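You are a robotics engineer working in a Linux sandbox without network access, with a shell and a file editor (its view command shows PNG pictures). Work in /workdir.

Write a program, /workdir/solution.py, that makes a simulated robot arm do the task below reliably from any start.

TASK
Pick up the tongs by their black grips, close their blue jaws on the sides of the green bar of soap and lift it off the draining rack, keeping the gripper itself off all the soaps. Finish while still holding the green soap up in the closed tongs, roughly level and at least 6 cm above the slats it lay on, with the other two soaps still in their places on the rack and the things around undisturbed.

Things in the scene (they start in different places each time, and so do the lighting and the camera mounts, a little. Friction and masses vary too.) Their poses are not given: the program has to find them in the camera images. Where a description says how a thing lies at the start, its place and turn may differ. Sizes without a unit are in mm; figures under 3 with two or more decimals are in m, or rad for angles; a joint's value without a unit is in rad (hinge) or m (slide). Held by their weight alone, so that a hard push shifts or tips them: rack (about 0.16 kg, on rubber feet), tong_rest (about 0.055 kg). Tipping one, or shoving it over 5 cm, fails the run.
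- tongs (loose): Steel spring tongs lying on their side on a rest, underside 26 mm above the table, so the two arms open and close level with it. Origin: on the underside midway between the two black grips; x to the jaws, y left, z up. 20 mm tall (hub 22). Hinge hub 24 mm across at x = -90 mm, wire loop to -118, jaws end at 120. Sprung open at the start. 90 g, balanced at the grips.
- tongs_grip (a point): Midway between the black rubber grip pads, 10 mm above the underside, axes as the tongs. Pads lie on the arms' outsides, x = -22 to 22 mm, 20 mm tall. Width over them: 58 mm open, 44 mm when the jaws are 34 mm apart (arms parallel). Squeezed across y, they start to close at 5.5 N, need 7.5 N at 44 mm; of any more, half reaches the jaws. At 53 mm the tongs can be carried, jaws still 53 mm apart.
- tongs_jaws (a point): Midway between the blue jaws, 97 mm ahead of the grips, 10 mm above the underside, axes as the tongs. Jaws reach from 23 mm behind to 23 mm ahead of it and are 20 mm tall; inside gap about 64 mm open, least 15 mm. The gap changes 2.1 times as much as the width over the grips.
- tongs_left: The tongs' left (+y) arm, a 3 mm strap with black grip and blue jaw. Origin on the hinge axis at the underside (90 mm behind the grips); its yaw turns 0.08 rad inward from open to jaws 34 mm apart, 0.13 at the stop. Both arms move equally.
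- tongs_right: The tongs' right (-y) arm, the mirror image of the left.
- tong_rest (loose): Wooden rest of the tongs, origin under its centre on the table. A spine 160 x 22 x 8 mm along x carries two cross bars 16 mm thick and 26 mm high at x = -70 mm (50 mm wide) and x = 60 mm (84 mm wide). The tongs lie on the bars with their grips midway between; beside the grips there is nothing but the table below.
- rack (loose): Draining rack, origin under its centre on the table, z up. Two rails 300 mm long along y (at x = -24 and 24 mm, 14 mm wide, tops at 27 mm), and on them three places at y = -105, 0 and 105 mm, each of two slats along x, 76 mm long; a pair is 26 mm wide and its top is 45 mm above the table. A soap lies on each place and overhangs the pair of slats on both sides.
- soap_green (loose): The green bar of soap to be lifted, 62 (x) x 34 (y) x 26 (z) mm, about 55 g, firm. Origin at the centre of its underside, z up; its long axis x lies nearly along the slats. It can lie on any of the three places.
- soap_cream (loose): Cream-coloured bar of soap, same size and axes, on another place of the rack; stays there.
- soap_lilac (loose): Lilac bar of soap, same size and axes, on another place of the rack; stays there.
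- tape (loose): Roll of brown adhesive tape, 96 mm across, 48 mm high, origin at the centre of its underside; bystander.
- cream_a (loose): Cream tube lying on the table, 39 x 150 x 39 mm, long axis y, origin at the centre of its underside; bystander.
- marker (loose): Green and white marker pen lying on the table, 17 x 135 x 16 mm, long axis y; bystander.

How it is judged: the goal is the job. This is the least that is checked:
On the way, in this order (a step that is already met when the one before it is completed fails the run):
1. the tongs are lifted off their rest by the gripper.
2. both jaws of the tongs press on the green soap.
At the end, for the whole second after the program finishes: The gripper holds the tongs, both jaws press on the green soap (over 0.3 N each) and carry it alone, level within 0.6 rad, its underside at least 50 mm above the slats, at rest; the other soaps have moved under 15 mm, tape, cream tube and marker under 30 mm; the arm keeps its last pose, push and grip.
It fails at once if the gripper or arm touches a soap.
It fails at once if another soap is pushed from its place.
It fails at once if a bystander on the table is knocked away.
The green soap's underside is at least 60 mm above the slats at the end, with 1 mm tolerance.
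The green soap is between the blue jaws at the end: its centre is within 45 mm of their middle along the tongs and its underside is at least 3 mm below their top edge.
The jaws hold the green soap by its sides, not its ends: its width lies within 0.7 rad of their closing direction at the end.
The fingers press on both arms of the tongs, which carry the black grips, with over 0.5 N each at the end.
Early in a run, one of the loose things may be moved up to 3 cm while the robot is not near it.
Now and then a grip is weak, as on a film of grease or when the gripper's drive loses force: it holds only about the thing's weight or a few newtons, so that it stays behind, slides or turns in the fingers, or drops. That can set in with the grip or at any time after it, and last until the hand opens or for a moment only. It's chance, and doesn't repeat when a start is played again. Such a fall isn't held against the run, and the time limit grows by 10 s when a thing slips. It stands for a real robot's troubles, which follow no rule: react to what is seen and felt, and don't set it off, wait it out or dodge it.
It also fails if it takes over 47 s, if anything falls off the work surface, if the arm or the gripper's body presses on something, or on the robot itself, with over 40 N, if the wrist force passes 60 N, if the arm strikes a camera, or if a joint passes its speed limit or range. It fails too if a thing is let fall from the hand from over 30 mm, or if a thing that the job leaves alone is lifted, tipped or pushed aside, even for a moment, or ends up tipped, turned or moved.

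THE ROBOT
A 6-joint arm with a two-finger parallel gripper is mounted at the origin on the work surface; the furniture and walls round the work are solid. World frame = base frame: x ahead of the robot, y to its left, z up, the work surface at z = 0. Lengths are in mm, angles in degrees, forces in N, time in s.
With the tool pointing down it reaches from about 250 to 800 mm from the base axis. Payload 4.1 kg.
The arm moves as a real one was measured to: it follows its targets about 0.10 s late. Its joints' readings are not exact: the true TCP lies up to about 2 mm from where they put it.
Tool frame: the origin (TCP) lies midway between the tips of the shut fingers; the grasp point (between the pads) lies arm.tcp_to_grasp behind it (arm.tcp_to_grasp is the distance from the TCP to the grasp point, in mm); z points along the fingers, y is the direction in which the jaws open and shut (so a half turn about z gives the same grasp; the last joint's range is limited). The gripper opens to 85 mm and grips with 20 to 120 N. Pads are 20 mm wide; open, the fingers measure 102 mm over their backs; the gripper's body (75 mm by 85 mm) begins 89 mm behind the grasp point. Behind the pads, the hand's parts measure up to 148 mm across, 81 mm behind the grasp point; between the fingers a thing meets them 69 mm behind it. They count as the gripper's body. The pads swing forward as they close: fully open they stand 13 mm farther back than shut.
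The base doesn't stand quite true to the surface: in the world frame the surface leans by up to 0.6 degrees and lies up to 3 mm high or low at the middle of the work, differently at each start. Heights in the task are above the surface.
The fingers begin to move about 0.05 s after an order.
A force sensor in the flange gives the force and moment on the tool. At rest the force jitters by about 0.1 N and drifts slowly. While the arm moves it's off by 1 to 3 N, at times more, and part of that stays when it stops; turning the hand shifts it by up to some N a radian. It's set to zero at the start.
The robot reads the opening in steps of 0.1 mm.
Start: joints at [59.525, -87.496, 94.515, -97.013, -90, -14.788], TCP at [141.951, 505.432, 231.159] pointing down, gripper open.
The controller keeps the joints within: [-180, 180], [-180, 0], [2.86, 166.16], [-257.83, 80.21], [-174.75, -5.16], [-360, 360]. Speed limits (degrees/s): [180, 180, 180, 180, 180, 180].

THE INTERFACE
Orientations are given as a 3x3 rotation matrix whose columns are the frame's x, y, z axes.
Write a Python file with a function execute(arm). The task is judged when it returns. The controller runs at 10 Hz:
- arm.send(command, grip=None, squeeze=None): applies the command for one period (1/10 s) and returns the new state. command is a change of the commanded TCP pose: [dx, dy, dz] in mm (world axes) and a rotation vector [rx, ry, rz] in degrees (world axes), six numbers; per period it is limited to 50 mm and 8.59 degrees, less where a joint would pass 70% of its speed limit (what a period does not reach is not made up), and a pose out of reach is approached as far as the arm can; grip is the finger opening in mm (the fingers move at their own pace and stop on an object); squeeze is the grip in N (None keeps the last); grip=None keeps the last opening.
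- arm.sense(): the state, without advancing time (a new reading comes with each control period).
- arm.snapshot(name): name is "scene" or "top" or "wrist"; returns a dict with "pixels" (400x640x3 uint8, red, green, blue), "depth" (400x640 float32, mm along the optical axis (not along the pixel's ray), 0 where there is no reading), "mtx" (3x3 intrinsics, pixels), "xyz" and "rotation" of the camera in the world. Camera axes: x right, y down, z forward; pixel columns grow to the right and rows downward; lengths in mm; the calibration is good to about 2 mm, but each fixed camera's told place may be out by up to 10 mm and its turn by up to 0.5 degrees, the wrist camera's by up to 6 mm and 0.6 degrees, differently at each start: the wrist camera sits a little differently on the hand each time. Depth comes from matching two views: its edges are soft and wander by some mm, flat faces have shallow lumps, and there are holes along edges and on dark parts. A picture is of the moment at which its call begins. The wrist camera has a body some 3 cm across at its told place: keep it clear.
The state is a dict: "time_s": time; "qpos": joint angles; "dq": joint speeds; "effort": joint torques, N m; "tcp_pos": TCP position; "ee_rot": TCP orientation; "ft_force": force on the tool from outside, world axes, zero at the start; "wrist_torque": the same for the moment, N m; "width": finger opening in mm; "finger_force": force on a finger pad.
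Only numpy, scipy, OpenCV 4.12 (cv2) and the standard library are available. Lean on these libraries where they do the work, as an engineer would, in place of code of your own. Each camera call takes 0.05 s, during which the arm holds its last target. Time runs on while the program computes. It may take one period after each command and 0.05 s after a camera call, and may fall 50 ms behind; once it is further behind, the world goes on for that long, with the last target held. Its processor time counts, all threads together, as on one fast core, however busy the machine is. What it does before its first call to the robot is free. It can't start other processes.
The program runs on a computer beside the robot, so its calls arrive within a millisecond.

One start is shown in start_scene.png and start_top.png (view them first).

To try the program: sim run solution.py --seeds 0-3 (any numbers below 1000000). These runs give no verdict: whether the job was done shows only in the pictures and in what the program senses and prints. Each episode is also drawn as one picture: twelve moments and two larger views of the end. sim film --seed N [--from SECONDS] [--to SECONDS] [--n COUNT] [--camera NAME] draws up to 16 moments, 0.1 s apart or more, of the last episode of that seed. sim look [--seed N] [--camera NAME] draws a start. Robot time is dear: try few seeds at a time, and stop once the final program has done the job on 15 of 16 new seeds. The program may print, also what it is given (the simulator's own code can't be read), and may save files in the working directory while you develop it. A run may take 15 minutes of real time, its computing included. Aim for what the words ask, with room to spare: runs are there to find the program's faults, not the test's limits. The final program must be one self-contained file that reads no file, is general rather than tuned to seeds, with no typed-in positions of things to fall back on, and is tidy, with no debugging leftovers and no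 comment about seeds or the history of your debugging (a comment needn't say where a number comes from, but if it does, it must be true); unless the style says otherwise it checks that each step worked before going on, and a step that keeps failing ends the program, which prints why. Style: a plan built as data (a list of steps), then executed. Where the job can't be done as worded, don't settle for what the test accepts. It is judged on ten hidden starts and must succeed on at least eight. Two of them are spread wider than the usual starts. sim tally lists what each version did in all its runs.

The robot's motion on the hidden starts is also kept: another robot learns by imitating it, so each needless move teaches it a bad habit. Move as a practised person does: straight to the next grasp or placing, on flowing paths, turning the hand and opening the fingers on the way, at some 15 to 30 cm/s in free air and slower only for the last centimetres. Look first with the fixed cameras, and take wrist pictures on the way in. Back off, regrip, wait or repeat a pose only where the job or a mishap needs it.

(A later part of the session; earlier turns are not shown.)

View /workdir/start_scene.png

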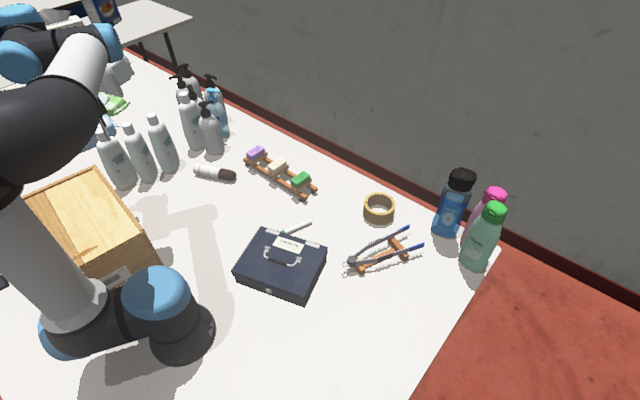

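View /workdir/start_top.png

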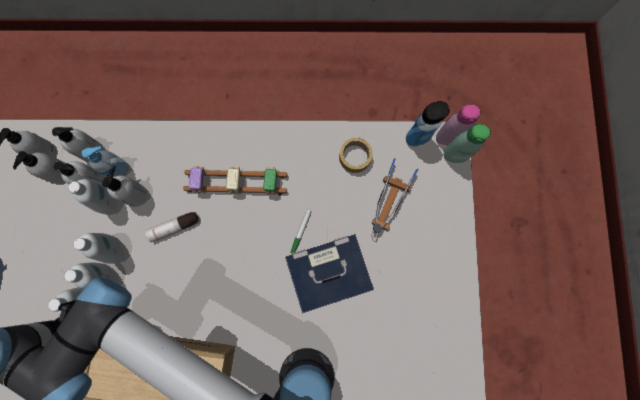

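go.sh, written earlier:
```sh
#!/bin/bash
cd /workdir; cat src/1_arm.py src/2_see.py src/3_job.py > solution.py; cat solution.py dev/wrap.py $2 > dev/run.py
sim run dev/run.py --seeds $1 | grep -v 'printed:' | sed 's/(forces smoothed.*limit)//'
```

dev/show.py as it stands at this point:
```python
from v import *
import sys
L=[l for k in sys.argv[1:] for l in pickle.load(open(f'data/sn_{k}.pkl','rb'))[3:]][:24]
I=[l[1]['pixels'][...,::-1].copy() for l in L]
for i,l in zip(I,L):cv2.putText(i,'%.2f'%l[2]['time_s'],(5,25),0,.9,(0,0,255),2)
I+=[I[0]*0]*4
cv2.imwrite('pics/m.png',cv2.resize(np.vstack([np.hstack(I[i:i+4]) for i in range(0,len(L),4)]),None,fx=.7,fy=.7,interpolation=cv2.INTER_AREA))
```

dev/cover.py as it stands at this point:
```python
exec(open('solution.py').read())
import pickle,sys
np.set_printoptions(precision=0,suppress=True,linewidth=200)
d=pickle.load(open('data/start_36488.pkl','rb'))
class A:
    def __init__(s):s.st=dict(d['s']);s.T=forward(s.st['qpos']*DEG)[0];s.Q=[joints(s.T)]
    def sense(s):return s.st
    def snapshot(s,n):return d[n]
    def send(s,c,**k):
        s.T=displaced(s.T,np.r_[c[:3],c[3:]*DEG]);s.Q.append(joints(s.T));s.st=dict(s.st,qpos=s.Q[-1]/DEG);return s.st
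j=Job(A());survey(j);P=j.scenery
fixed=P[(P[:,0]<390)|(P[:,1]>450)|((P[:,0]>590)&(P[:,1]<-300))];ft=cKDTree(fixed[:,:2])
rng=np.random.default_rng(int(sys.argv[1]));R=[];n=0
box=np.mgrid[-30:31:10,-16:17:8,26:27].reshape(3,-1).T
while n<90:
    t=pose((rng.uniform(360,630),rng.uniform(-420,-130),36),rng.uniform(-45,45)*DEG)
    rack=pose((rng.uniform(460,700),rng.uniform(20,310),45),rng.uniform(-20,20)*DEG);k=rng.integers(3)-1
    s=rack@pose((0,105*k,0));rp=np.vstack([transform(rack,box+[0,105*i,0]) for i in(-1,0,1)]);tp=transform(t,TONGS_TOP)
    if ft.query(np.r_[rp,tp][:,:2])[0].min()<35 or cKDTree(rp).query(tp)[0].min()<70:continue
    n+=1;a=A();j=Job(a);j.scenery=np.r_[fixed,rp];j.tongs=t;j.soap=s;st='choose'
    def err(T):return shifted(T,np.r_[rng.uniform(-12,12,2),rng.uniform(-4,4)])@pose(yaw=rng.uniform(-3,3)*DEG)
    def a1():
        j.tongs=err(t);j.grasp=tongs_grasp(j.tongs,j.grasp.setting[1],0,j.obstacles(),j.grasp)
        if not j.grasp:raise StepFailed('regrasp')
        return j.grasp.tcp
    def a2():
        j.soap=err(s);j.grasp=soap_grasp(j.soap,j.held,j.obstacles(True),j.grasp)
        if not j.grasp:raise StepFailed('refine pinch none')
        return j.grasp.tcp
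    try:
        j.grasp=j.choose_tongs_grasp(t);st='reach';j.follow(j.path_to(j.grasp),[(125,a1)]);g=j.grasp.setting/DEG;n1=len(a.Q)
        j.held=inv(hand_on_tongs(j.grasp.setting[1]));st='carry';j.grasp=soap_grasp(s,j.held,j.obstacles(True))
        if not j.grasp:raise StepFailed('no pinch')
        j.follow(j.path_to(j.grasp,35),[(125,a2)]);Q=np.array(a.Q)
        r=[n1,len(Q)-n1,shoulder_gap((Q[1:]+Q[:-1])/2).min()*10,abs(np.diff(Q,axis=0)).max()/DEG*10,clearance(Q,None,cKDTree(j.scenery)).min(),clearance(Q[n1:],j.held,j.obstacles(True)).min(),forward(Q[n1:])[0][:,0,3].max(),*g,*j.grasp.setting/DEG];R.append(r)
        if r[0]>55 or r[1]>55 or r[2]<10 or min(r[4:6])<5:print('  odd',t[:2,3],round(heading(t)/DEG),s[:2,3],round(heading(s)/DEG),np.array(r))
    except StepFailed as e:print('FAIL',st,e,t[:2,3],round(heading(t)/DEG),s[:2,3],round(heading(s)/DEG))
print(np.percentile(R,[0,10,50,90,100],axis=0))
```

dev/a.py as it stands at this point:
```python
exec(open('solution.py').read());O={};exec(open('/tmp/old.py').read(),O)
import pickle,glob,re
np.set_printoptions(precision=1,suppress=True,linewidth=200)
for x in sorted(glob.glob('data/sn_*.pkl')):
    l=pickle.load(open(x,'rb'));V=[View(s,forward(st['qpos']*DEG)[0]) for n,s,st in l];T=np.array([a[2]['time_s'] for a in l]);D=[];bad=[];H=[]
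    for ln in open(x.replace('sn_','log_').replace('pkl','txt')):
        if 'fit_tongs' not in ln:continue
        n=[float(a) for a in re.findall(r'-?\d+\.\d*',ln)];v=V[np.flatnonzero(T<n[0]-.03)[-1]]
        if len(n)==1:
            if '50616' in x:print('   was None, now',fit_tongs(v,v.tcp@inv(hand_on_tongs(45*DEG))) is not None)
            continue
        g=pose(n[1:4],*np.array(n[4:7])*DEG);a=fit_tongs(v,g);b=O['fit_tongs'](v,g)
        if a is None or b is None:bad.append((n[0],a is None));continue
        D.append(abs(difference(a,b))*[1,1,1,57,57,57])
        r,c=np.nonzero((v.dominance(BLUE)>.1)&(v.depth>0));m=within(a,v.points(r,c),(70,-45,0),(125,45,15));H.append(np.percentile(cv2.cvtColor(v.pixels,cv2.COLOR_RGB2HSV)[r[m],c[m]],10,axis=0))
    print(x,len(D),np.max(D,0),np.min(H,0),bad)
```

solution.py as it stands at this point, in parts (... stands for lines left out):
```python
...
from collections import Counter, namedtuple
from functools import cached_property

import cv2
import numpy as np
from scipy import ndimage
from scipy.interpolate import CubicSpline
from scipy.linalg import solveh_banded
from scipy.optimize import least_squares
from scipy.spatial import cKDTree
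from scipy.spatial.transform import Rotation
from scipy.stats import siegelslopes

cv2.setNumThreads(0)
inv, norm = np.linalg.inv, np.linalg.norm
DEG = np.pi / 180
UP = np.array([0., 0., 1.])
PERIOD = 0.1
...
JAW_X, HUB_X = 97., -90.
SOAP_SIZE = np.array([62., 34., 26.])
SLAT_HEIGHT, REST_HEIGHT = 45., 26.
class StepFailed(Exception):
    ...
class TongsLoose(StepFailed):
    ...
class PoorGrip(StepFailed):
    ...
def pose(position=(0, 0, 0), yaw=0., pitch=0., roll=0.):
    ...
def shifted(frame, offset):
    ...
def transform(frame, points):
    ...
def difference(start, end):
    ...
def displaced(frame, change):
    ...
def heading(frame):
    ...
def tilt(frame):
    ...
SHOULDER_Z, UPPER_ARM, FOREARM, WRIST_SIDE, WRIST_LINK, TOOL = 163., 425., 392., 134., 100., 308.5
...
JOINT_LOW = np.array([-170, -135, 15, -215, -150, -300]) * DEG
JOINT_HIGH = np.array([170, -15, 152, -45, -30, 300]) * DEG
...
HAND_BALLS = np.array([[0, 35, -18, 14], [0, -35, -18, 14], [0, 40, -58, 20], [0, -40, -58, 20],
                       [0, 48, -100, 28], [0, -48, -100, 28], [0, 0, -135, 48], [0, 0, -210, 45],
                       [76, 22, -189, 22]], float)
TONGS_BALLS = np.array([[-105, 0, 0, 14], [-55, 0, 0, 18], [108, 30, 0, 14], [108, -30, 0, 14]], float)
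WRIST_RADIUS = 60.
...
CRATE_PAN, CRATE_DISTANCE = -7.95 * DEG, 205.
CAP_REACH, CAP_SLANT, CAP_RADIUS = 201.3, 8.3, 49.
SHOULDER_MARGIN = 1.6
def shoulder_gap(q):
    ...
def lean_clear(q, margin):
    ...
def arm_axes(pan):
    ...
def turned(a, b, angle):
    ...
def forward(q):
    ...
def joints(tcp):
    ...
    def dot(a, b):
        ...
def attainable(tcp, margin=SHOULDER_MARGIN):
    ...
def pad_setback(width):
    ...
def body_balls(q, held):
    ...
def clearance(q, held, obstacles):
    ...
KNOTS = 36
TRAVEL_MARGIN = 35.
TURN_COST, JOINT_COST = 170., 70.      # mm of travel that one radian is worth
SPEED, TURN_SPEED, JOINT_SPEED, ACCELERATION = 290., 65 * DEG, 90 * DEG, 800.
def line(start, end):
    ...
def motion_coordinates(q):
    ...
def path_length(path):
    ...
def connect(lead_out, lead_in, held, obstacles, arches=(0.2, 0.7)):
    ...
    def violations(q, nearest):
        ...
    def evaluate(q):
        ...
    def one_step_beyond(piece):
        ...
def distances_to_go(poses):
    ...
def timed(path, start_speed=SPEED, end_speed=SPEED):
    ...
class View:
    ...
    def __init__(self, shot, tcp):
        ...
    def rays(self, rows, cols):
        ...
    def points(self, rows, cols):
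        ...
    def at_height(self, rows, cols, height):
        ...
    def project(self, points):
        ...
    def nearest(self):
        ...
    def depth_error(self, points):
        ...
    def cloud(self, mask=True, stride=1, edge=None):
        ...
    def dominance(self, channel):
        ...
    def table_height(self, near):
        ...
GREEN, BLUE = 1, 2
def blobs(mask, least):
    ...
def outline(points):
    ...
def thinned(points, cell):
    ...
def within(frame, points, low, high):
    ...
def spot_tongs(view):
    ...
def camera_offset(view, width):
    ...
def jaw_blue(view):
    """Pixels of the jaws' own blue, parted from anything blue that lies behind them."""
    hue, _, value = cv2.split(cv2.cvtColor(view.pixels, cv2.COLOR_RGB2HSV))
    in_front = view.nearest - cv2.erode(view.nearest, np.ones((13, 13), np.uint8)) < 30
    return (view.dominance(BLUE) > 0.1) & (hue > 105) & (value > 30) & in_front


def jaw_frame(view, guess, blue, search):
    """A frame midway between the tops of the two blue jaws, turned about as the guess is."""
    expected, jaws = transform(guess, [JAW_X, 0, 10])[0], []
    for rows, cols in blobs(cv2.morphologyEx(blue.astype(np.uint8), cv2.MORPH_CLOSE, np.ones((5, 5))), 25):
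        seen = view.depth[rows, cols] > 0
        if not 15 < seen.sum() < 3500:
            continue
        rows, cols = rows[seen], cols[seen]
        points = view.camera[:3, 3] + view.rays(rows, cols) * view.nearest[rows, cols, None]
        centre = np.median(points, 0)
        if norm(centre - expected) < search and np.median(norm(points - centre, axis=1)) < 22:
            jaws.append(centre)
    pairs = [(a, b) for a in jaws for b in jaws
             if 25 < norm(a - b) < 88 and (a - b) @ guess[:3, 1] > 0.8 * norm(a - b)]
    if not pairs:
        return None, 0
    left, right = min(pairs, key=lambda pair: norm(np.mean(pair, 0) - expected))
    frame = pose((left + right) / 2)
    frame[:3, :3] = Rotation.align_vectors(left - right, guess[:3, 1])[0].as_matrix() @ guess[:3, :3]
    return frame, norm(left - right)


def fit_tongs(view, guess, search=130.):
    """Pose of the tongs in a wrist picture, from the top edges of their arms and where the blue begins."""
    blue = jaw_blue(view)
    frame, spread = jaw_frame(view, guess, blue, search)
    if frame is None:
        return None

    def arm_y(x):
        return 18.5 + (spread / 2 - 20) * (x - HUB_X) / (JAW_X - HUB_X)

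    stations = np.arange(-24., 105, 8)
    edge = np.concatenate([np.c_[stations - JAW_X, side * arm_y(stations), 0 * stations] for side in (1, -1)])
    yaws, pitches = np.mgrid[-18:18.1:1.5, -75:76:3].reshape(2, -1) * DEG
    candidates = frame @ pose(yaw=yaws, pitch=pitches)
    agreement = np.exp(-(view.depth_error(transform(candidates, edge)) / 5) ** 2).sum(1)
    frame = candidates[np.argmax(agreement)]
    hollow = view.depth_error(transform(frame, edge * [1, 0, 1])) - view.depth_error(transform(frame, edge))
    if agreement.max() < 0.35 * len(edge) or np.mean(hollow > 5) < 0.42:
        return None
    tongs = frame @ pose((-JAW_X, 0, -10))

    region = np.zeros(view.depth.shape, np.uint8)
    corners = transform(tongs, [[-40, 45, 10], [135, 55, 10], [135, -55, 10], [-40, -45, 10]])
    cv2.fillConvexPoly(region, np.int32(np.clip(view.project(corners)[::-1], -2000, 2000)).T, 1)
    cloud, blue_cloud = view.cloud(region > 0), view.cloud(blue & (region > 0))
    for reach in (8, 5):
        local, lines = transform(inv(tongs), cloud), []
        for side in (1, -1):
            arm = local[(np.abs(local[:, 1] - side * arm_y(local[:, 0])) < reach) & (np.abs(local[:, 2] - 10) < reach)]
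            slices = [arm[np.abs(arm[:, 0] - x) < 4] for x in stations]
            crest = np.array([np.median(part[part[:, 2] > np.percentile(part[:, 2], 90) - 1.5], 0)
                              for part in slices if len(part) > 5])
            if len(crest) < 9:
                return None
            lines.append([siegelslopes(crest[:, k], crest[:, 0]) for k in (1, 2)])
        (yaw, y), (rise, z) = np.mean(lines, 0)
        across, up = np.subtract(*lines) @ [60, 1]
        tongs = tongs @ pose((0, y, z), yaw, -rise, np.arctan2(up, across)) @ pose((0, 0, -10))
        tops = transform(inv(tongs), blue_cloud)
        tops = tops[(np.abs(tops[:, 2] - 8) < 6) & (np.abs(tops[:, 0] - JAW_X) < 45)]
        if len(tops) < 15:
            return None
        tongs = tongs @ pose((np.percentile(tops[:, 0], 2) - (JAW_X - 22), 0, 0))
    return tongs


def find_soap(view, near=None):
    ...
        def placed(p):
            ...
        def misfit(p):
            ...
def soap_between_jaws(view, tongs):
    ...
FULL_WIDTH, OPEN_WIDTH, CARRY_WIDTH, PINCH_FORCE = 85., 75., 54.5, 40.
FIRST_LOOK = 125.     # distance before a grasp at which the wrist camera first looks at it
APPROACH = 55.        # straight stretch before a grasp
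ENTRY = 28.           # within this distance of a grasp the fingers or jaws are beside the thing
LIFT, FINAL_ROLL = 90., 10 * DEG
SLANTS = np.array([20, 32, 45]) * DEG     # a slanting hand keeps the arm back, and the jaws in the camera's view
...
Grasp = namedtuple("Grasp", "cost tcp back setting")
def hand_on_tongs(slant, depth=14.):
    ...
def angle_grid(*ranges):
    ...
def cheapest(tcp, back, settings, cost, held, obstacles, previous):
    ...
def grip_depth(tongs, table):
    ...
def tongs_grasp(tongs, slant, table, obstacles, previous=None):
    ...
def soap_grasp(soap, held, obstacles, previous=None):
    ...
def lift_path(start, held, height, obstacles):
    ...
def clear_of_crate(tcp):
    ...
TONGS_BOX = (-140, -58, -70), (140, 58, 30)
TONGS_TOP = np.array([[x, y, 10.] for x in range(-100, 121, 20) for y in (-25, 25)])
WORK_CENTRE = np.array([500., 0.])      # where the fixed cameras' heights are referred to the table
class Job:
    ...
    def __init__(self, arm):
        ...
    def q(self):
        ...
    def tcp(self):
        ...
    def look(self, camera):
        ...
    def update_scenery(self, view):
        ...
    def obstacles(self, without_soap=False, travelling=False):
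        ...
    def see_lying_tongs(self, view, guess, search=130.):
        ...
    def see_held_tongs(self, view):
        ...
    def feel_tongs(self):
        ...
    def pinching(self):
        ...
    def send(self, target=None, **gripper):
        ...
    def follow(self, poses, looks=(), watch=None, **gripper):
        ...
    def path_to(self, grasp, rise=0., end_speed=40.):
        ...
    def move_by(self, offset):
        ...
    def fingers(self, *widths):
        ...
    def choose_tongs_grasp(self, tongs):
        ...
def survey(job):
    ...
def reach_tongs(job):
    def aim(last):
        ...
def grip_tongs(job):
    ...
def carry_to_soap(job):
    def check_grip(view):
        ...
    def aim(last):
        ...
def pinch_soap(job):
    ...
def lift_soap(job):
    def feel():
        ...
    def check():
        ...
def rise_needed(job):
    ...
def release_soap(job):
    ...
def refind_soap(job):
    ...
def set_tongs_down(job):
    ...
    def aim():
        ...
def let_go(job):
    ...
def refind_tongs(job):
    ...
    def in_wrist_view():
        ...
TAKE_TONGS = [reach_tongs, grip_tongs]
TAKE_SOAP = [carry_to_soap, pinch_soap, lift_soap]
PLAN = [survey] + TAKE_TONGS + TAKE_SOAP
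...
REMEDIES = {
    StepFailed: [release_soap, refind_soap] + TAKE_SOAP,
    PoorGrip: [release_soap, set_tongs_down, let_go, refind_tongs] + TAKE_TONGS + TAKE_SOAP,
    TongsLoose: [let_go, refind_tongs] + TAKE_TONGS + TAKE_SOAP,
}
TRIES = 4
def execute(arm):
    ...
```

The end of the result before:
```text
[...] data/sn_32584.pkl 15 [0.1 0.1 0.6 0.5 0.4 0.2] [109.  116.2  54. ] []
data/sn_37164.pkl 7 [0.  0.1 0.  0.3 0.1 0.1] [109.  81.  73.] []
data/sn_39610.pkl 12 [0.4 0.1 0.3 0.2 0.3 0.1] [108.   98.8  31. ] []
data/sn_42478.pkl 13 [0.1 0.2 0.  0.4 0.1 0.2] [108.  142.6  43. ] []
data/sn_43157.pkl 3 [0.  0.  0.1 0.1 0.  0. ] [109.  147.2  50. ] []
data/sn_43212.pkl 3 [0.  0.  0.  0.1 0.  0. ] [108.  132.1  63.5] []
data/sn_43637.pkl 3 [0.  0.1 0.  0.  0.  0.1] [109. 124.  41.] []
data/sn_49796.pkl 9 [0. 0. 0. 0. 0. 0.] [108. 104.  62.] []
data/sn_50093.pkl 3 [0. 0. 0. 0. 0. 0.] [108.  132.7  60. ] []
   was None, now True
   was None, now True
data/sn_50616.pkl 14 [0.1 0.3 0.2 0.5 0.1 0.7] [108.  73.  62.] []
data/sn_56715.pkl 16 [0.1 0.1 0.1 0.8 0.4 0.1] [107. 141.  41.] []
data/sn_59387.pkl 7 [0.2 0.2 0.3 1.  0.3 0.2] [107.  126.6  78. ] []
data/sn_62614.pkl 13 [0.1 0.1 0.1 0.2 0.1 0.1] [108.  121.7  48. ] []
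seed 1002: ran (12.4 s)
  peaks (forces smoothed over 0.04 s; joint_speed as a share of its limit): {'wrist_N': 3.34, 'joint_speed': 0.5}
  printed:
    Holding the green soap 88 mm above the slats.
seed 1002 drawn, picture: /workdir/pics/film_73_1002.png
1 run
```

```bash
cd /workdir; sed -i 's/(hue > 105) & (value > 30)/(hue > 102) \& (value > 22)/' src/2_see.py; cat src/*.py > solution.py; python3 dev/a.py > /tmp/o; grep -v '\[\]$' /tmp/o; if ! grep -q 'False\|True)' /tmp/o; then md5sum solution.py; sim run solution.py --seeds 2000-2007 | grep -v 'printed:\|drawn' | sed 's/(forces smoothed.*limit)//'; fi
```

```text
   was None, now True
   was None, now True
1d1e624ae720d3539d516a0fb40e9229  solution.py
seed 2000: ran (12.7 s)
  peaks : {'wrist_N': 4.34, 'joint_speed': 0.5}
    Holding the green soap 89 mm above the slats.
seed 2001: ran (10.0 s)
  peaks : {'wrist_N': 5.94, 'joint_speed': 0.42}
    Holding the green soap 87 mm above the slats.
seed 2002: ran (12.25 s, 0.05 s of it while the program computed)
  peaks : {'wrist_N': 5.67, 'joint_speed': 0.36}
    Holding the green soap 86 mm above the slats.
seed 2003: ran (10.6 s)
  peaks : {'wrist_N': 5.25, 'joint_speed': 0.48}
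    Holding the green soap 87 mm above the slats.
seed 2004: ran (10.0 s)
  peaks : {'wrist_N': 7.02, 'joint_speed': 0.34}
    Holding the green soap 86 mm above the slats.
seed 2005: ran (10.9 s)
  peaks : {'wrist_N': 6.48, 'joint_speed': 0.41}
    Holding the green soap 87 mm above the slats.
seed 2006: ran (11.9 s)
  peaks : {'wrist_N': 6.48, 'joint_speed': 0.44}
    Holding the green soap 86 mm above the slats.
seed 2007: ran (12.0 s)
  peaks : {'wrist_N': 5.27, 'joint_speed': 0.35}
    Holding the green soap 87 mm above the slats.
8 run
```

```bash
cd /workdir; sim run solution.py --seeds 2008-2015 | grep -v 'printed:\|drawn' | sed 's/(forces smoothed.*limit)//'; for s in $(seq 2000 2015); do sim look --seed $s --camera top >/dev/null; done; python3 - <<'E'
import cv2,glob,numpy as np
T=[]
for s in range(2000,2016):
    I=cv2.imread(glob.glob(f'pics/film_*_{s}.png')[0]);L=cv2.imread(f'pics/look_{s}.png')
    t=np.hstack([cv2.resize(I[675:,:600],(280,210)),cv2.resize(L[95:275,130:480],(360,210)),cv2.resize(I[675+115:675+315,690:1085],(360,210))]);cv2.putText(t,str(s),(5,200),0,.6,(0,255,255),2);T.append(t)
cv2.imwrite('pics/m.png',np.vstack([np.hstack(T[i:i+2]) for i in range(0,16,2)]))
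E
sim tally | tail -8; md5sum solution.py
```

View /workdir/pics/m.png

```text
seed 2008: ran (10.7 s)
  peaks : {'wrist_N': 5.75, 'joint_speed': 0.48}
    Holding the green soap 87 mm above the slats.
seed 2009: ran (10.86 s, 0.06 s of it while the program computed)
  peaks : {'wrist_N': 3.97, 'joint_speed': 0.49}
    Holding the green soap 86 mm above the slats.
seed 2010: ran (11.3 s)
  peaks : {'wrist_N': 6.56, 'joint_speed': 0.44}
    Holding the green soap 86 mm above the slats.
seed 2011: ran (11.3 s)
  peaks : {'wrist_N': 3.47, 'joint_speed': 0.51}
    Holding the green soap 87 mm above the slats.
seed 2012: ran (9.75 s, 0.05 s of it while the program computed)
  peaks : {'wrist_N': 4.75, 'joint_speed': 0.51}
    Holding the green soap 86 mm above the slats.
seed 2013: ran (9.75 s, 0.05 s of it while the program computed)
  peaks : {'wrist_N': 6.19, 'joint_speed': 0.4}
    Holding the green soap 86 mm above the slats.
seed 2014: ran (10.5 s)
  peaks : {'wrist_N': 5.97, 'joint_speed': 0.45}
    Holding the green soap 88 mm above the slats.
seed 2015: ran (19.5 s)
  peaks : {'wrist_N': 5.21, 'joint_speed': 0.39}
    carry_to_soap: the tongs are not where they should be in the hand
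    carry_to_soap: the tongs are not where they should be in the hand
    carry_to_soap: the tongs are not where they should be in the hand
    carry_to_soap: the tongs are not where they should be in the hand
    Giving up: carry_to_soap has failed 4 times.
8 run
version 10, dev/run.py: 11 runs, on seeds 13,18-27; peak wrist force 6 N, highest fall 0 mm, largest shift of a thing to be left alone 0 mm
version 11, dev/run.py: 10 runs, on seeds 18-27; peak wrist force 38 N, highest fall 120 mm, largest shift of a thing to be left alone 86 mm
version 12, dev/run.py: 4 runs, on seeds 9,11-12,14; peak wrist force 6 N, highest fall 0 mm, largest shift of a thing to be left alone 0 mm
version 13, dev/run.py: 2 runs, on seeds 23,27; peak wrist force 11 N, highest fall 109 mm, largest shift of a thing to be left alone 172 mm
version 14, dev/run.py: 3 runs, on seeds 14,26,1002; peak wrist force 6 N, highest fall 2 mm, largest shift of a thing to be left alone 0 mm
version 15, solution.py: 8 runs, on seeds 1000-1007; peak wrist force 6 N, highest fall 0 mm, largest shift of a thing to be left alone 0 mm
version 16, solution.py: 1 runs, on seeds 1002; peak wrist force 3 N, highest fall 0 mm, largest shift of a thing to be left alone 0 mm
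version 17, solution.py as it stands: 16 runs, on seeds 2000-2015; peak wrist force 7 N, highest fall 0 mm, largest shift of a thing to be left alone 0 mm
1d1e624ae720d3539d516a0fb40e9229  solution.py
[ WARN:0@0.026] global loadsave.cpp:275 findDecoder imread_('pics/look_2000.png'): can't open/read file: check file path/integrity
Traceback (most recent call last):
  File "<stdin>", line 5, in <module>
TypeError: 'NoneType' object is not subscriptable
```

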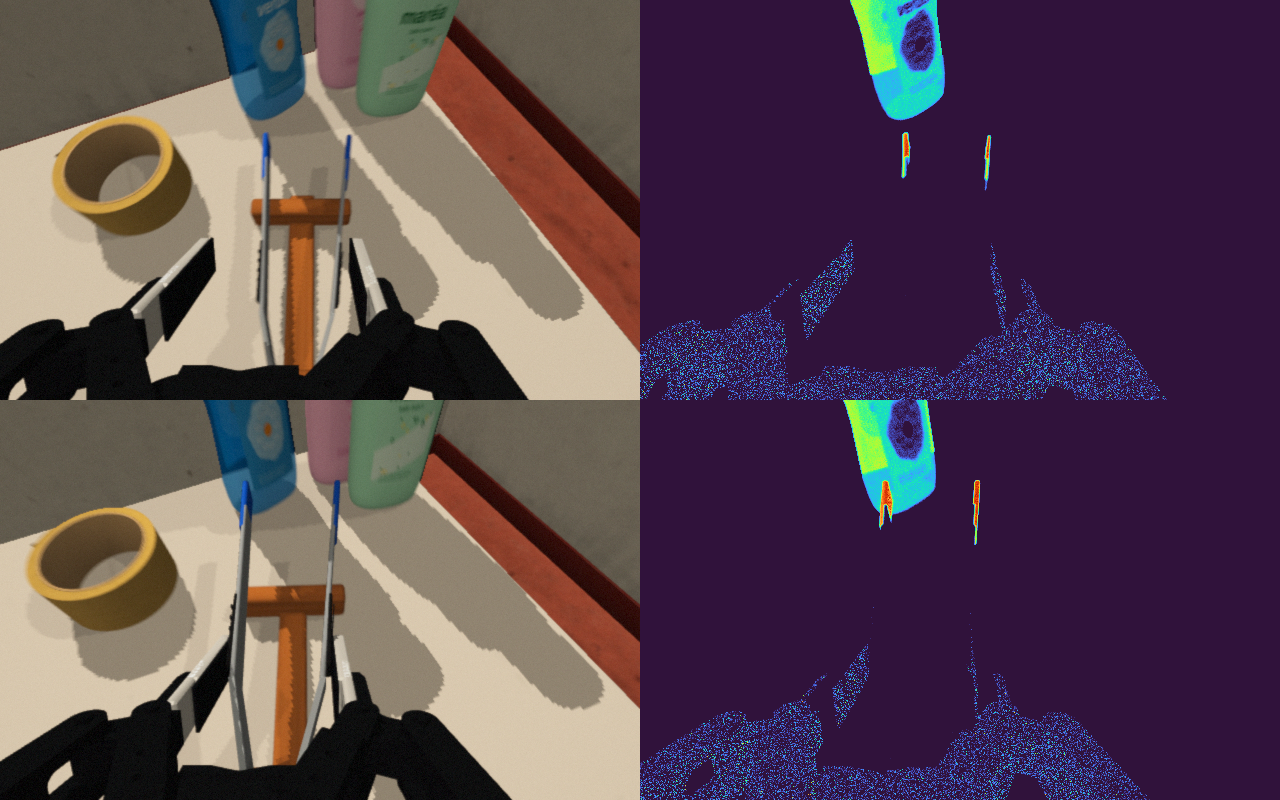

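```bash
cd /workdir; cp dev/a.py dev/regress.py; bash dev/go.sh 2015 > /tmp/o; cat /tmp/o; k=$(ls -t data/log_* | head -1 | tr -dc 0-9); grep 'fit_tongs\|PRINT' data/log_$k.txt | head -5; cat > dev/a.py <<E
exec(open('solution.py').read().replace("    if agreement.max() <","    print(agreement.max()/len(edge),np.mean(hollow>5))\n    if agreement.max() <").replace("    if not pairs:","    print(transform(inv(guess),np.array(jaws)).round())\n    if not pairs:").replace("            if len(crest) < 9","            print(len(crest))\n            if len(crest) < 9"))
import pickle
L=pickle.load(open('data/sn_$k.pkl','rb'))[6:8];rows=[]
for l in L:
    v=View(l[1],forward(l[2]['qpos']*DEG)[0]);print(fit_tongs(v,v.tcp@inv(hand_on_tongs(32*DEG))) is None)
    rows.append(np.hstack([v.pixels[...,::-1],cv2.applyColorMap(jaw_blue(v).astype('u1')*150,cv2.COLORMAP_TURBO),cv2.applyColorMap(np.clip(v.depth-120,0,255).astype('u1'),cv2.COLORMAP_TURBO)]))
cv2.imwrite('pics/m.png',np.vstack(rows))
E
python3 dev/a.py
```

View /workdir/pics/m.png

```text
seed 2015: ran (11.48 s, 0.08 s of it while the program computed)
  peaks : {'wrist_N': 4.56, 'joint_speed': 0.41}
    10.2 Holding the green soap 87 mm above the slats.
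    log 47946 mingap 1.3 end w,f 41.9 41.2 pinch (0.1, array([2., 3., 6.])) tongs [16.8  3.3  6.3]
seed 2015 drawn, picture: /workdir/pics/film_90_2015.png
1 run
3.78 # fit_tongs (([ 514.9, -314.7,   36. ,   -0.3,    0.3,   -0.4]), ([ 12.7,  58.7,  60.1,   9.4, -12.1,   4.9]))
4.23 # fit_tongs (([ 516. , -314.9,   34.7,   -0.6,   -0.1,    0. ]), ([ -0.7,   0.7,  48.3,   1.9, -30.6,   0.3]))
5.73 # fit_tongs (([ 515. , -314.3,   64.5,   -0.4,    1.2,    0.3]), ([ -4.8,  -0.3, -12.8,  -0.1, -33.1,  -0.3]))
7.68 # fit_tongs (([617.9,  86. , 134.8,  15.6,  14.2,   7.4]), ([ -4.7,  -0.3, -12.8,  -0.1, -33. ,   0.7]))
8.03 # fit_tongs (([572.4, 131.5, 124.8,  16. ,   4.2,   6.6]), ([ -5.2,  -0.4, -12.6,  -0.1, -32.8,  -0.1]))
[[ 99. -28.  13.]
 [ 98.  35.  13.]]
0.9457888506080369 1.0
17
17
17
17
False
[[ 96. -28.  13.]
 [ 95.  34.  12.]]
0.9216968842796708 1.0
17
17
17
17
False
```

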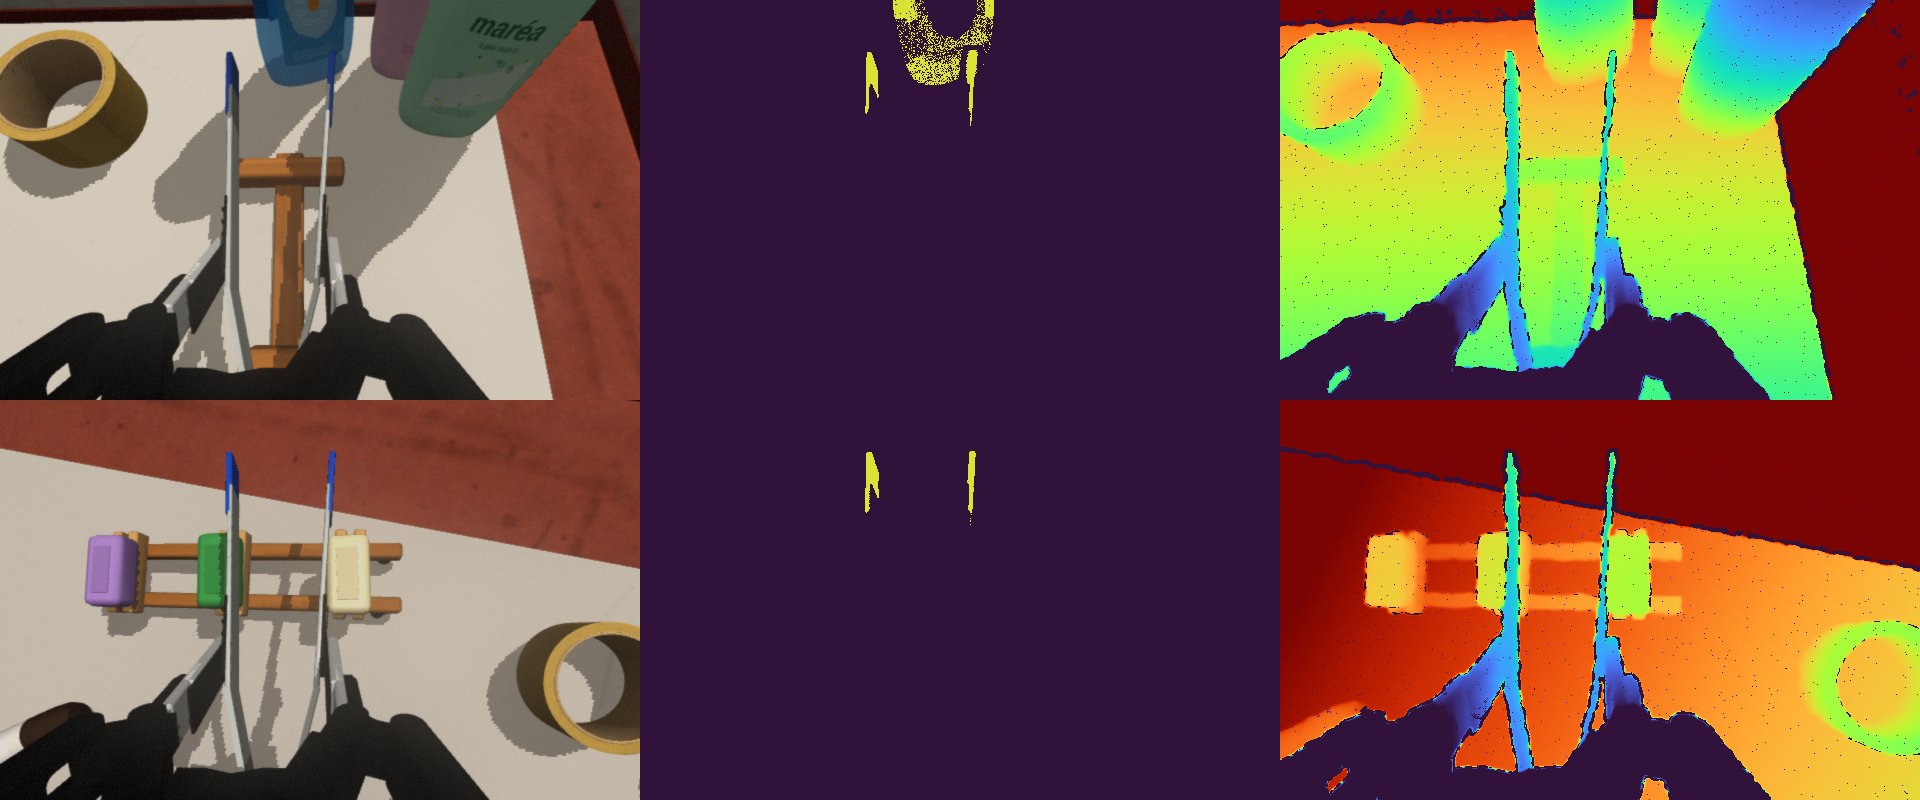

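```bash
cd /workdir; python3 - <<'E'
def rep(s,a,b):
    assert a in s,a
    return s.replace(a,b)
s=open('src/2_see.py').read()
a=s.index("    for rows, cols in blobs(cv2.morphologyEx(blue.astype");b=s.index("    pairs = [")
s=s[:a]+'''    rows, cols = np.nonzero(blue)
    points = view.camera[:3, 3] + view.rays(rows, cols) * view.nearest[rows, cols, None]
    points = thinned(points[norm(points - expected, axis=1) < search + 60], 2.5)
    links = cKDTree(points).query_pairs(7, output_type="ndarray")
    graph = coo_array((np.ones(len(links)), links.T), shape=(len(points),) * 2)
    labels = connected_components(graph, directed=False)[1]
    for label in np.flatnonzero(np.bincount(labels) >= 12):
        part = points[labels == label]
        centre = np.median(part, 0)
        if norm(centre - expected) < search and 5 < np.median(norm(part - centre, axis=1)) < 22:
            jaws.append(centre)
'''+s[b:]
s=rep(s,"hue > 102","hue > 104")
open('src/2_see.py','w').write(s)
s=open('src/1_arm.py').read()
s=rep(s,"from scipy.spatial import","from scipy.sparse import coo_array\nfrom scipy.sparse.csgraph import connected_components\nfrom scipy.spatial import")
open('src/1_arm.py','w').write(s)
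E
cat src/*.py > solution.py; python3 -m pyflakes solution.py
sed "s|^exec(open('solution.py').read())|exec(open('solution.py').read().replace('hue > 104','hue > 0'))|" dev/regress.py > /tmp/r0.py
(OMP_NUM_THREADS=1 python3 /tmp/r0.py > /tmp/o0 2>&1 &  OMP_NUM_THREADS=1 python3 dev/regress.py > /tmp/o1 2>&1; wait); echo "no hue cut"; cat /tmp/o0; echo final; cat /tmp/o1
python3 - <<'E'
exec(open('solution.py').read())
import pickle
d=pickle.load(open('data/start_36488.pkl','rb'));v=View(d['wrist'],forward(d['s']['qpos']*DEG)[0]);print('no tongs in view:',fit_tongs(v,pose((500,-300,30))),fit_tongs(v,pose((200,500,100)),330))
E
```

```text
no hue cut
data/sn_12082.pkl 10 [0.2 0.3 0.1 0.6 0.3 1.2] [108. 106.  61.] []
data/sn_20772.pkl 8 [0.1 0.2 0.3 1.  0.4 0.4] [109.  76.  69.] []
data/sn_21276.pkl 7 [0.1 0.2 0.1 0.2 0.1 0.3] [108.  133.7  49. ] []
data/sn_21334.pkl 7 [0.1 0.2 0.1 1.  0.2 0.2] [109.   66.7  60.2] []
data/sn_24445.pkl 3 [0. 0. 0. 0. 0. 0.] [111.  102.1  44. ] []
data/sn_27061.pkl 9 [0.  0.3 0.1 0.4 0.2 0.1] [109.  76.  71.] []
data/sn_28897.pkl 7 [0.  0.1 0.1 0.2 0.1 0.1] [109.  89.  52.] []
data/sn_29312.pkl 10 [0.1 0.2 0.3 0.2 0.3 0.4] [107.  110.5  80. ] []
data/sn_31113.pkl 3 [0.  0.  0.  0.1 0.  0. ] [110.  62.  58.] []
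data/sn_31355.pkl 3 [0. 0. 0. 0. 0. 0.] [109.  102.3  39. ] []
data/sn_32584.pkl 15 [0.2 0.1 0.1 0.4 0.1 0.7] [109.  116.2  54. ] []
data/sn_37164.pkl 7 [0.1 0.3 0.2 1.2 0.7 0.3] [109.  81.  73.] []
data/sn_39610.pkl 12 [0.2 0.3 0.1 0.1 0.2 0.8] [108.   98.8  32. ] []
data/sn_42478.pkl 13 [0.1 0.4 0.1 0.2 0.2 0.6] [108.  144.2  43. ] []
data/sn_43157.pkl 3 [0.1 0.  0.1 0.  0.1 0.1] [109.  147.2  50. ] []
data/sn_43212.pkl 3 [0.  0.1 0.  0.1 0.  0. ] [108.  132.1  63.5] []
data/sn_43637.pkl 3 [0.  0.1 0.1 0.1 0.1 0.2] [109. 124.  41.] []
data/sn_47946.pkl 7 [0.4 0.1 0.5 1.  0.7 0.5] [109.1  88.   66. ] [(5.73, False)]
data/sn_49796.pkl 8 [0.1 0.  0.1 0.3 0.3 0.1] [108. 120.  62.] [(7.21, True)]
data/sn_50093.pkl 3 [0.  0.3 0.1 0.1 0.2 0.3] [108.  132.7  60. ] []
   was None, now True
   was None, now True
data/sn_50616.pkl 14 [0.8 0.4 0.3 0.6 0.2 0.5] [108.  73.  62.] []
data/sn_56715.pkl 16 [0.1 0.3 0.2 0.7 0.5 0.7] [107. 141.  41.] []
data/sn_59387.pkl 7 [0.2 0.2 0.3 1.8 0.3 0.6] [107.  127.4  78. ] []
data/sn_62614.pkl 13 [0.1 0.1 0.1 0.5 0.1 0.5] [108.  121.7  48. ] []
final
data/sn_12082.pkl 10 [0.2 0.3 0.1 0.6 0.3 1.2] [108. 106.  61.] []
data/sn_20772.pkl 8 [0.2 0.2 1.3 0.8 1.1 0.6] [109.  76.  69.] []
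data/sn_21276.pkl 7 [0.2 0.2 0.2 0.2 0.2 0.5] [108.  133.7  49. ] []
data/sn_21334.pkl 7 [0.1 0.2 0.1 1.2 0.2 0.2] [109.   66.7  60.2] []
data/sn_24445.pkl 3 [0. 0. 0. 0. 0. 0.] [111.  102.1  44. ] []
data/sn_27061.pkl 9 [0.1 0.4 0.1 0.4 0.2 0.1] [109.  76.  71.] []
data/sn_28897.pkl 7 [0.1 0.1 0.1 0.1 0.1 0.2] [109.  89.  52.] []
data/sn_29312.pkl 10 [0.2 0.2 0.3 0.2 0.3 0.4] [107.  110.5  80. ] []
data/sn_31113.pkl 3 [0.  0.  0.  0.1 0.  0. ] [110.  62.  58.] []
data/sn_31355.pkl 3 [0. 0. 0. 0. 0. 0.] [109.  102.3  39. ] []
data/sn_32584.pkl 15 [0.2 0.1 0.5 0.4 0.4 0.7] [109.  116.2  54. ] []
data/sn_37164.pkl 7 [0.1 0.3 0.2 1.2 0.7 0.3] [109.  81.  73.] []
data/sn_39610.pkl 12 [0.2 0.2 0.1 0.1 0.1 0.8] [108.   98.8  32. ] []
data/sn_42478.pkl 13 [0.1 0.3 0.1 0.2 0.2 0.3] [108.  144.2  43. ] []
data/sn_43157.pkl 3 [0.1 0.  0.1 0.  0.1 0.1] [109.  147.2  50. ] []
data/sn_43212.pkl 3 [0.  0.1 0.  0.  0.  0. ] [108.  132.1  63.5] []
data/sn_43637.pkl 3 [0.  0.1 0.1 0.1 0.1 0.2] [109. 124.  41.] []
data/sn_47946.pkl 7 [0.7 0.1 0.3 1.  0.6 0.2] [109.2  87.9  66. ] [(5.73, False)]
data/sn_49796.pkl 8 [0.1 0.  0.1 0.3 0.3 0.1] [108. 120.  62.] [(7.21, True)]
data/sn_50093.pkl 3 [0.  0.3 0.1 0.1 0.2 0.3] [108.  132.7  60. ] []
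   was None, now True
   was None, now True
data/sn_50616.pkl 14 [0.8 0.4 0.2 0.6 0.1 0.5] [108.  73.  62.] []
data/sn_56715.pkl 16 [0.2 0.7 0.1 3.4 1.1 0.7] [107. 141.  41.] []
data/sn_59387.pkl 7 [0.1 0.2 0.1 1.2 0.2 0.2] [107.  127.4  78. ] []
data/sn_62614.pkl 13 [0.1 0.1 0.1 0.5 0.1 0.2] [108.  121.7  48. ] []
no tongs in view: None None
```

```bash
cd /workdir; sim run solution.py --seeds 2015 | tee /tmp/o; if ! grep -q 'carry_to\|Trace\|rror' /tmp/o; then sim run solution.py --seeds 3000-3015 | grep -v 'printed:\|drawn' | sed 's/(forces smoothed.*limit)//'; fi; python3 - <<'E'
import cv2,glob,numpy as np
T=[]
for s in range(3000,3016):
    I=cv2.imread(glob.glob(f'pics/film_*_{s}.png')[0])
    t=np.hstack([cv2.resize(I[675:,:600],(280,210)),I[675+105:675+315,700:1060]]);cv2.putText(t,str(s),(5,200),0,.6,(0,255,255),2);T.append(t)
T+=[T[0]*0]*2
cv2.imwrite('pics/final.png',np.vstack([np.hstack(T[i:i+3]) for i in range(0,18,3)]))
E
sim tally
```

View /workdir/pics/final.png

```text
seed 2015: ran (11.4 s)
  peaks (forces smoothed over 0.04 s; joint_speed as a share of its limit): {'wrist_N': 4.45, 'joint_speed': 0.43}
  printed:
    Holding the green soap 88 mm above the slats.
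seed 2015 drawn, picture: /workdir/pics/film_91_2015.png
1 run
seed 3000: ran (11.77 s, 0.07 s of it while the program computed)
  peaks : {'wrist_N': 5.65, 'joint_speed': 0.49}
    Holding the green soap 87 mm above the slats.
seed 3001: ran (12.47 s, 0.07 s of it while the program computed)
  peaks : {'wrist_N': 5.58, 'joint_speed': 0.34}
    Holding the green soap 86 mm above the slats.
seed 3002: ran (10.3 s)
  peaks : {'wrist_N': 4.47, 'joint_speed': 0.49}
    Holding the green soap 87 mm above the slats.
seed 3003: ran (12.15 s, 0.05 s of it while the program computed)
  peaks : {'wrist_N': 4.17, 'joint_speed': 0.55}
    Holding the green soap 88 mm above the slats.
seed 3004: ran (11.4 s)
  peaks : {'wrist_N': 4.58, 'joint_speed': 0.49}
    Holding the green soap 88 mm above the slats.
seed 3005: ran (11.2 s)
  peaks : {'wrist_N': 5.63, 'joint_speed': 0.43}
    Holding the green soap 87 mm above the slats.
seed 3006: ran (11.66 s, 0.06 s of it while the program computed)
  peaks : {'wrist_N': 4.08, 'joint_speed': 0.5}
    Holding the green soap 88 mm above the slats.
seed 3007: ran (10.7 s)
  peaks : {'wrist_N': 5.83, 'joint_speed': 0.47}
    Holding the green soap 87 mm above the slats.
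seed 3008: ran (10.69 s, 0.09 s of it while the program computed)
  peaks : {'wrist_N': 3.36, 'joint_speed': 0.48}
    Holding the green soap 87 mm above the slats.
seed 3009: ran (10.95 s, 0.05 s of it while the program computed)
  peaks : {'wrist_N': 5.34, 'joint_speed': 0.49}
    Holding the green soap 86 mm above the slats.
seed 3010: ran (10.6 s)
  peaks : {'wrist_N': 5.23, 'joint_speed': 0.42}
    Holding the green soap 87 mm above the slats.
seed 3011: ran (11.0 s)
  peaks : {'wrist_N': 5.6, 'joint_speed': 0.44}
    Holding the green soap 87 mm above the slats.
seed 3012: ran (10.07 s, 0.07 s of it while the program computed)
  peaks : {'wrist_N': 4.23, 'joint_speed': 0.5}
    Holding the green soap 87 mm above the slats.
seed 3013: ran (9.96 s, 0.06 s of it while the program computed)
  peaks : {'wrist_N': 3.71, 'joint_speed': 0.49}
    Holding the green soap 88 mm above the slats.
seed 3014: ran (12.1 s)
  peaks : {'wrist_N': 4.08, 'joint_speed': 0.49}
    Holding the green soap 88 mm above the slats.
seed 3015: ran (12.1 s)
  peaks : {'wrist_N': 4.56, 'joint_speed': 0.47}
    Holding the green soap 88 mm above the slats.
16 run
versions 1-7: 16 runs
version 8, dev/run.py: 6 runs, on seeds 0-5; peak wrist force 6 N, highest fall 0 mm, largest shift of a thing to be left alone 0 mm
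version 9, dev/run.py: 12 runs, on seeds 6-17; peak wrist force 10 N, highest fall 0 mm, largest shift of a thing to be left alone 0 mm
version 10, dev/run.py: 11 runs, on seeds 13,18-27; peak wrist force 6 N, highest fall 0 mm, largest shift of a thing to be left alone 0 mm
version 11, dev/run.py: 10 runs, on seeds 18-27; peak wrist force 38 N, highest fall 120 mm, largest shift of a thing to be left alone 86 mm
version 12, dev/run.py: 4 runs, on seeds 9,11-12,14; peak wrist force 6 N, highest fall 0 mm, largest shift of a thing to be left alone 0 mm
version 13, dev/run.py: 2 runs, on seeds 23,27; peak wrist force 11 N, highest fall 109 mm, largest shift of a thing to be left alone 172 mm
version 14, dev/run.py: 3 runs, on seeds 14,26,1002; peak wrist force 6 N, highest fall 2 mm, largest shift of a thing to be left alone 0 mm
version 15, solution.py: 8 runs, on seeds 1000-1007; peak wrist force 6 N, highest fall 0 mm, largest shift of a thing to be left alone 0 mm
version 16, solution.py: 1 runs, on seeds 1002; peak wrist force 3 N, highest fall 0 mm, largest shift of a thing to be left alone 0 mm
version 17, solution.py: 16 runs, on seeds 2000-2015; peak wrist force 7 N, highest fall 0 mm, largest shift of a thing to be left alone 0 mm
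version 18, dev/run.py: 1 runs, on seeds 2015; peak wrist force 5 N, highest fall 0 mm, largest shift of a thing to be left alone 0 mm
version 19, solution.py as it stands: 17 runs, on seeds 2015,3000-3015; peak wrist force 6 N, highest fall 0 mm, largest shift of a thing to be left alone 0 mm
```

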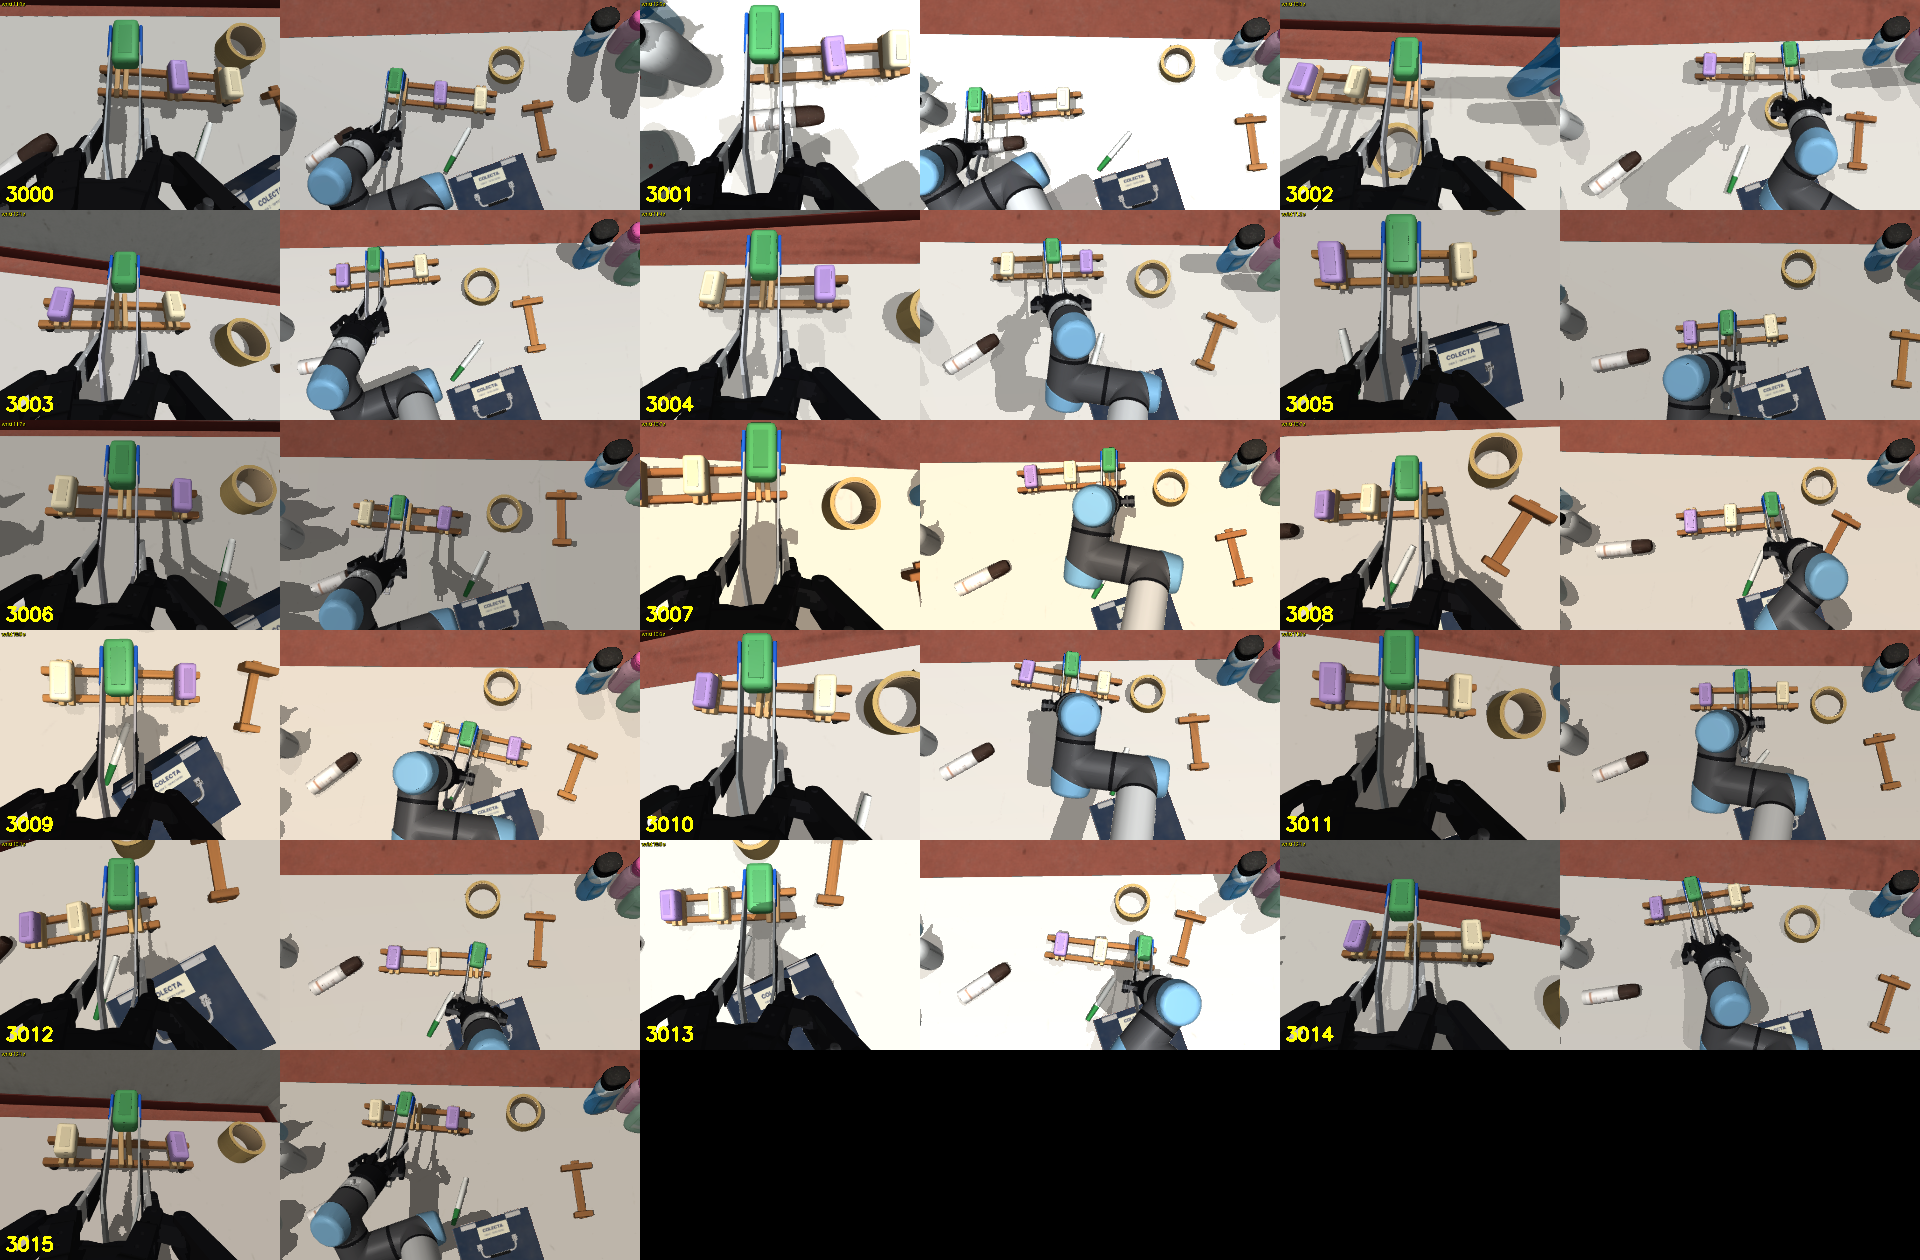

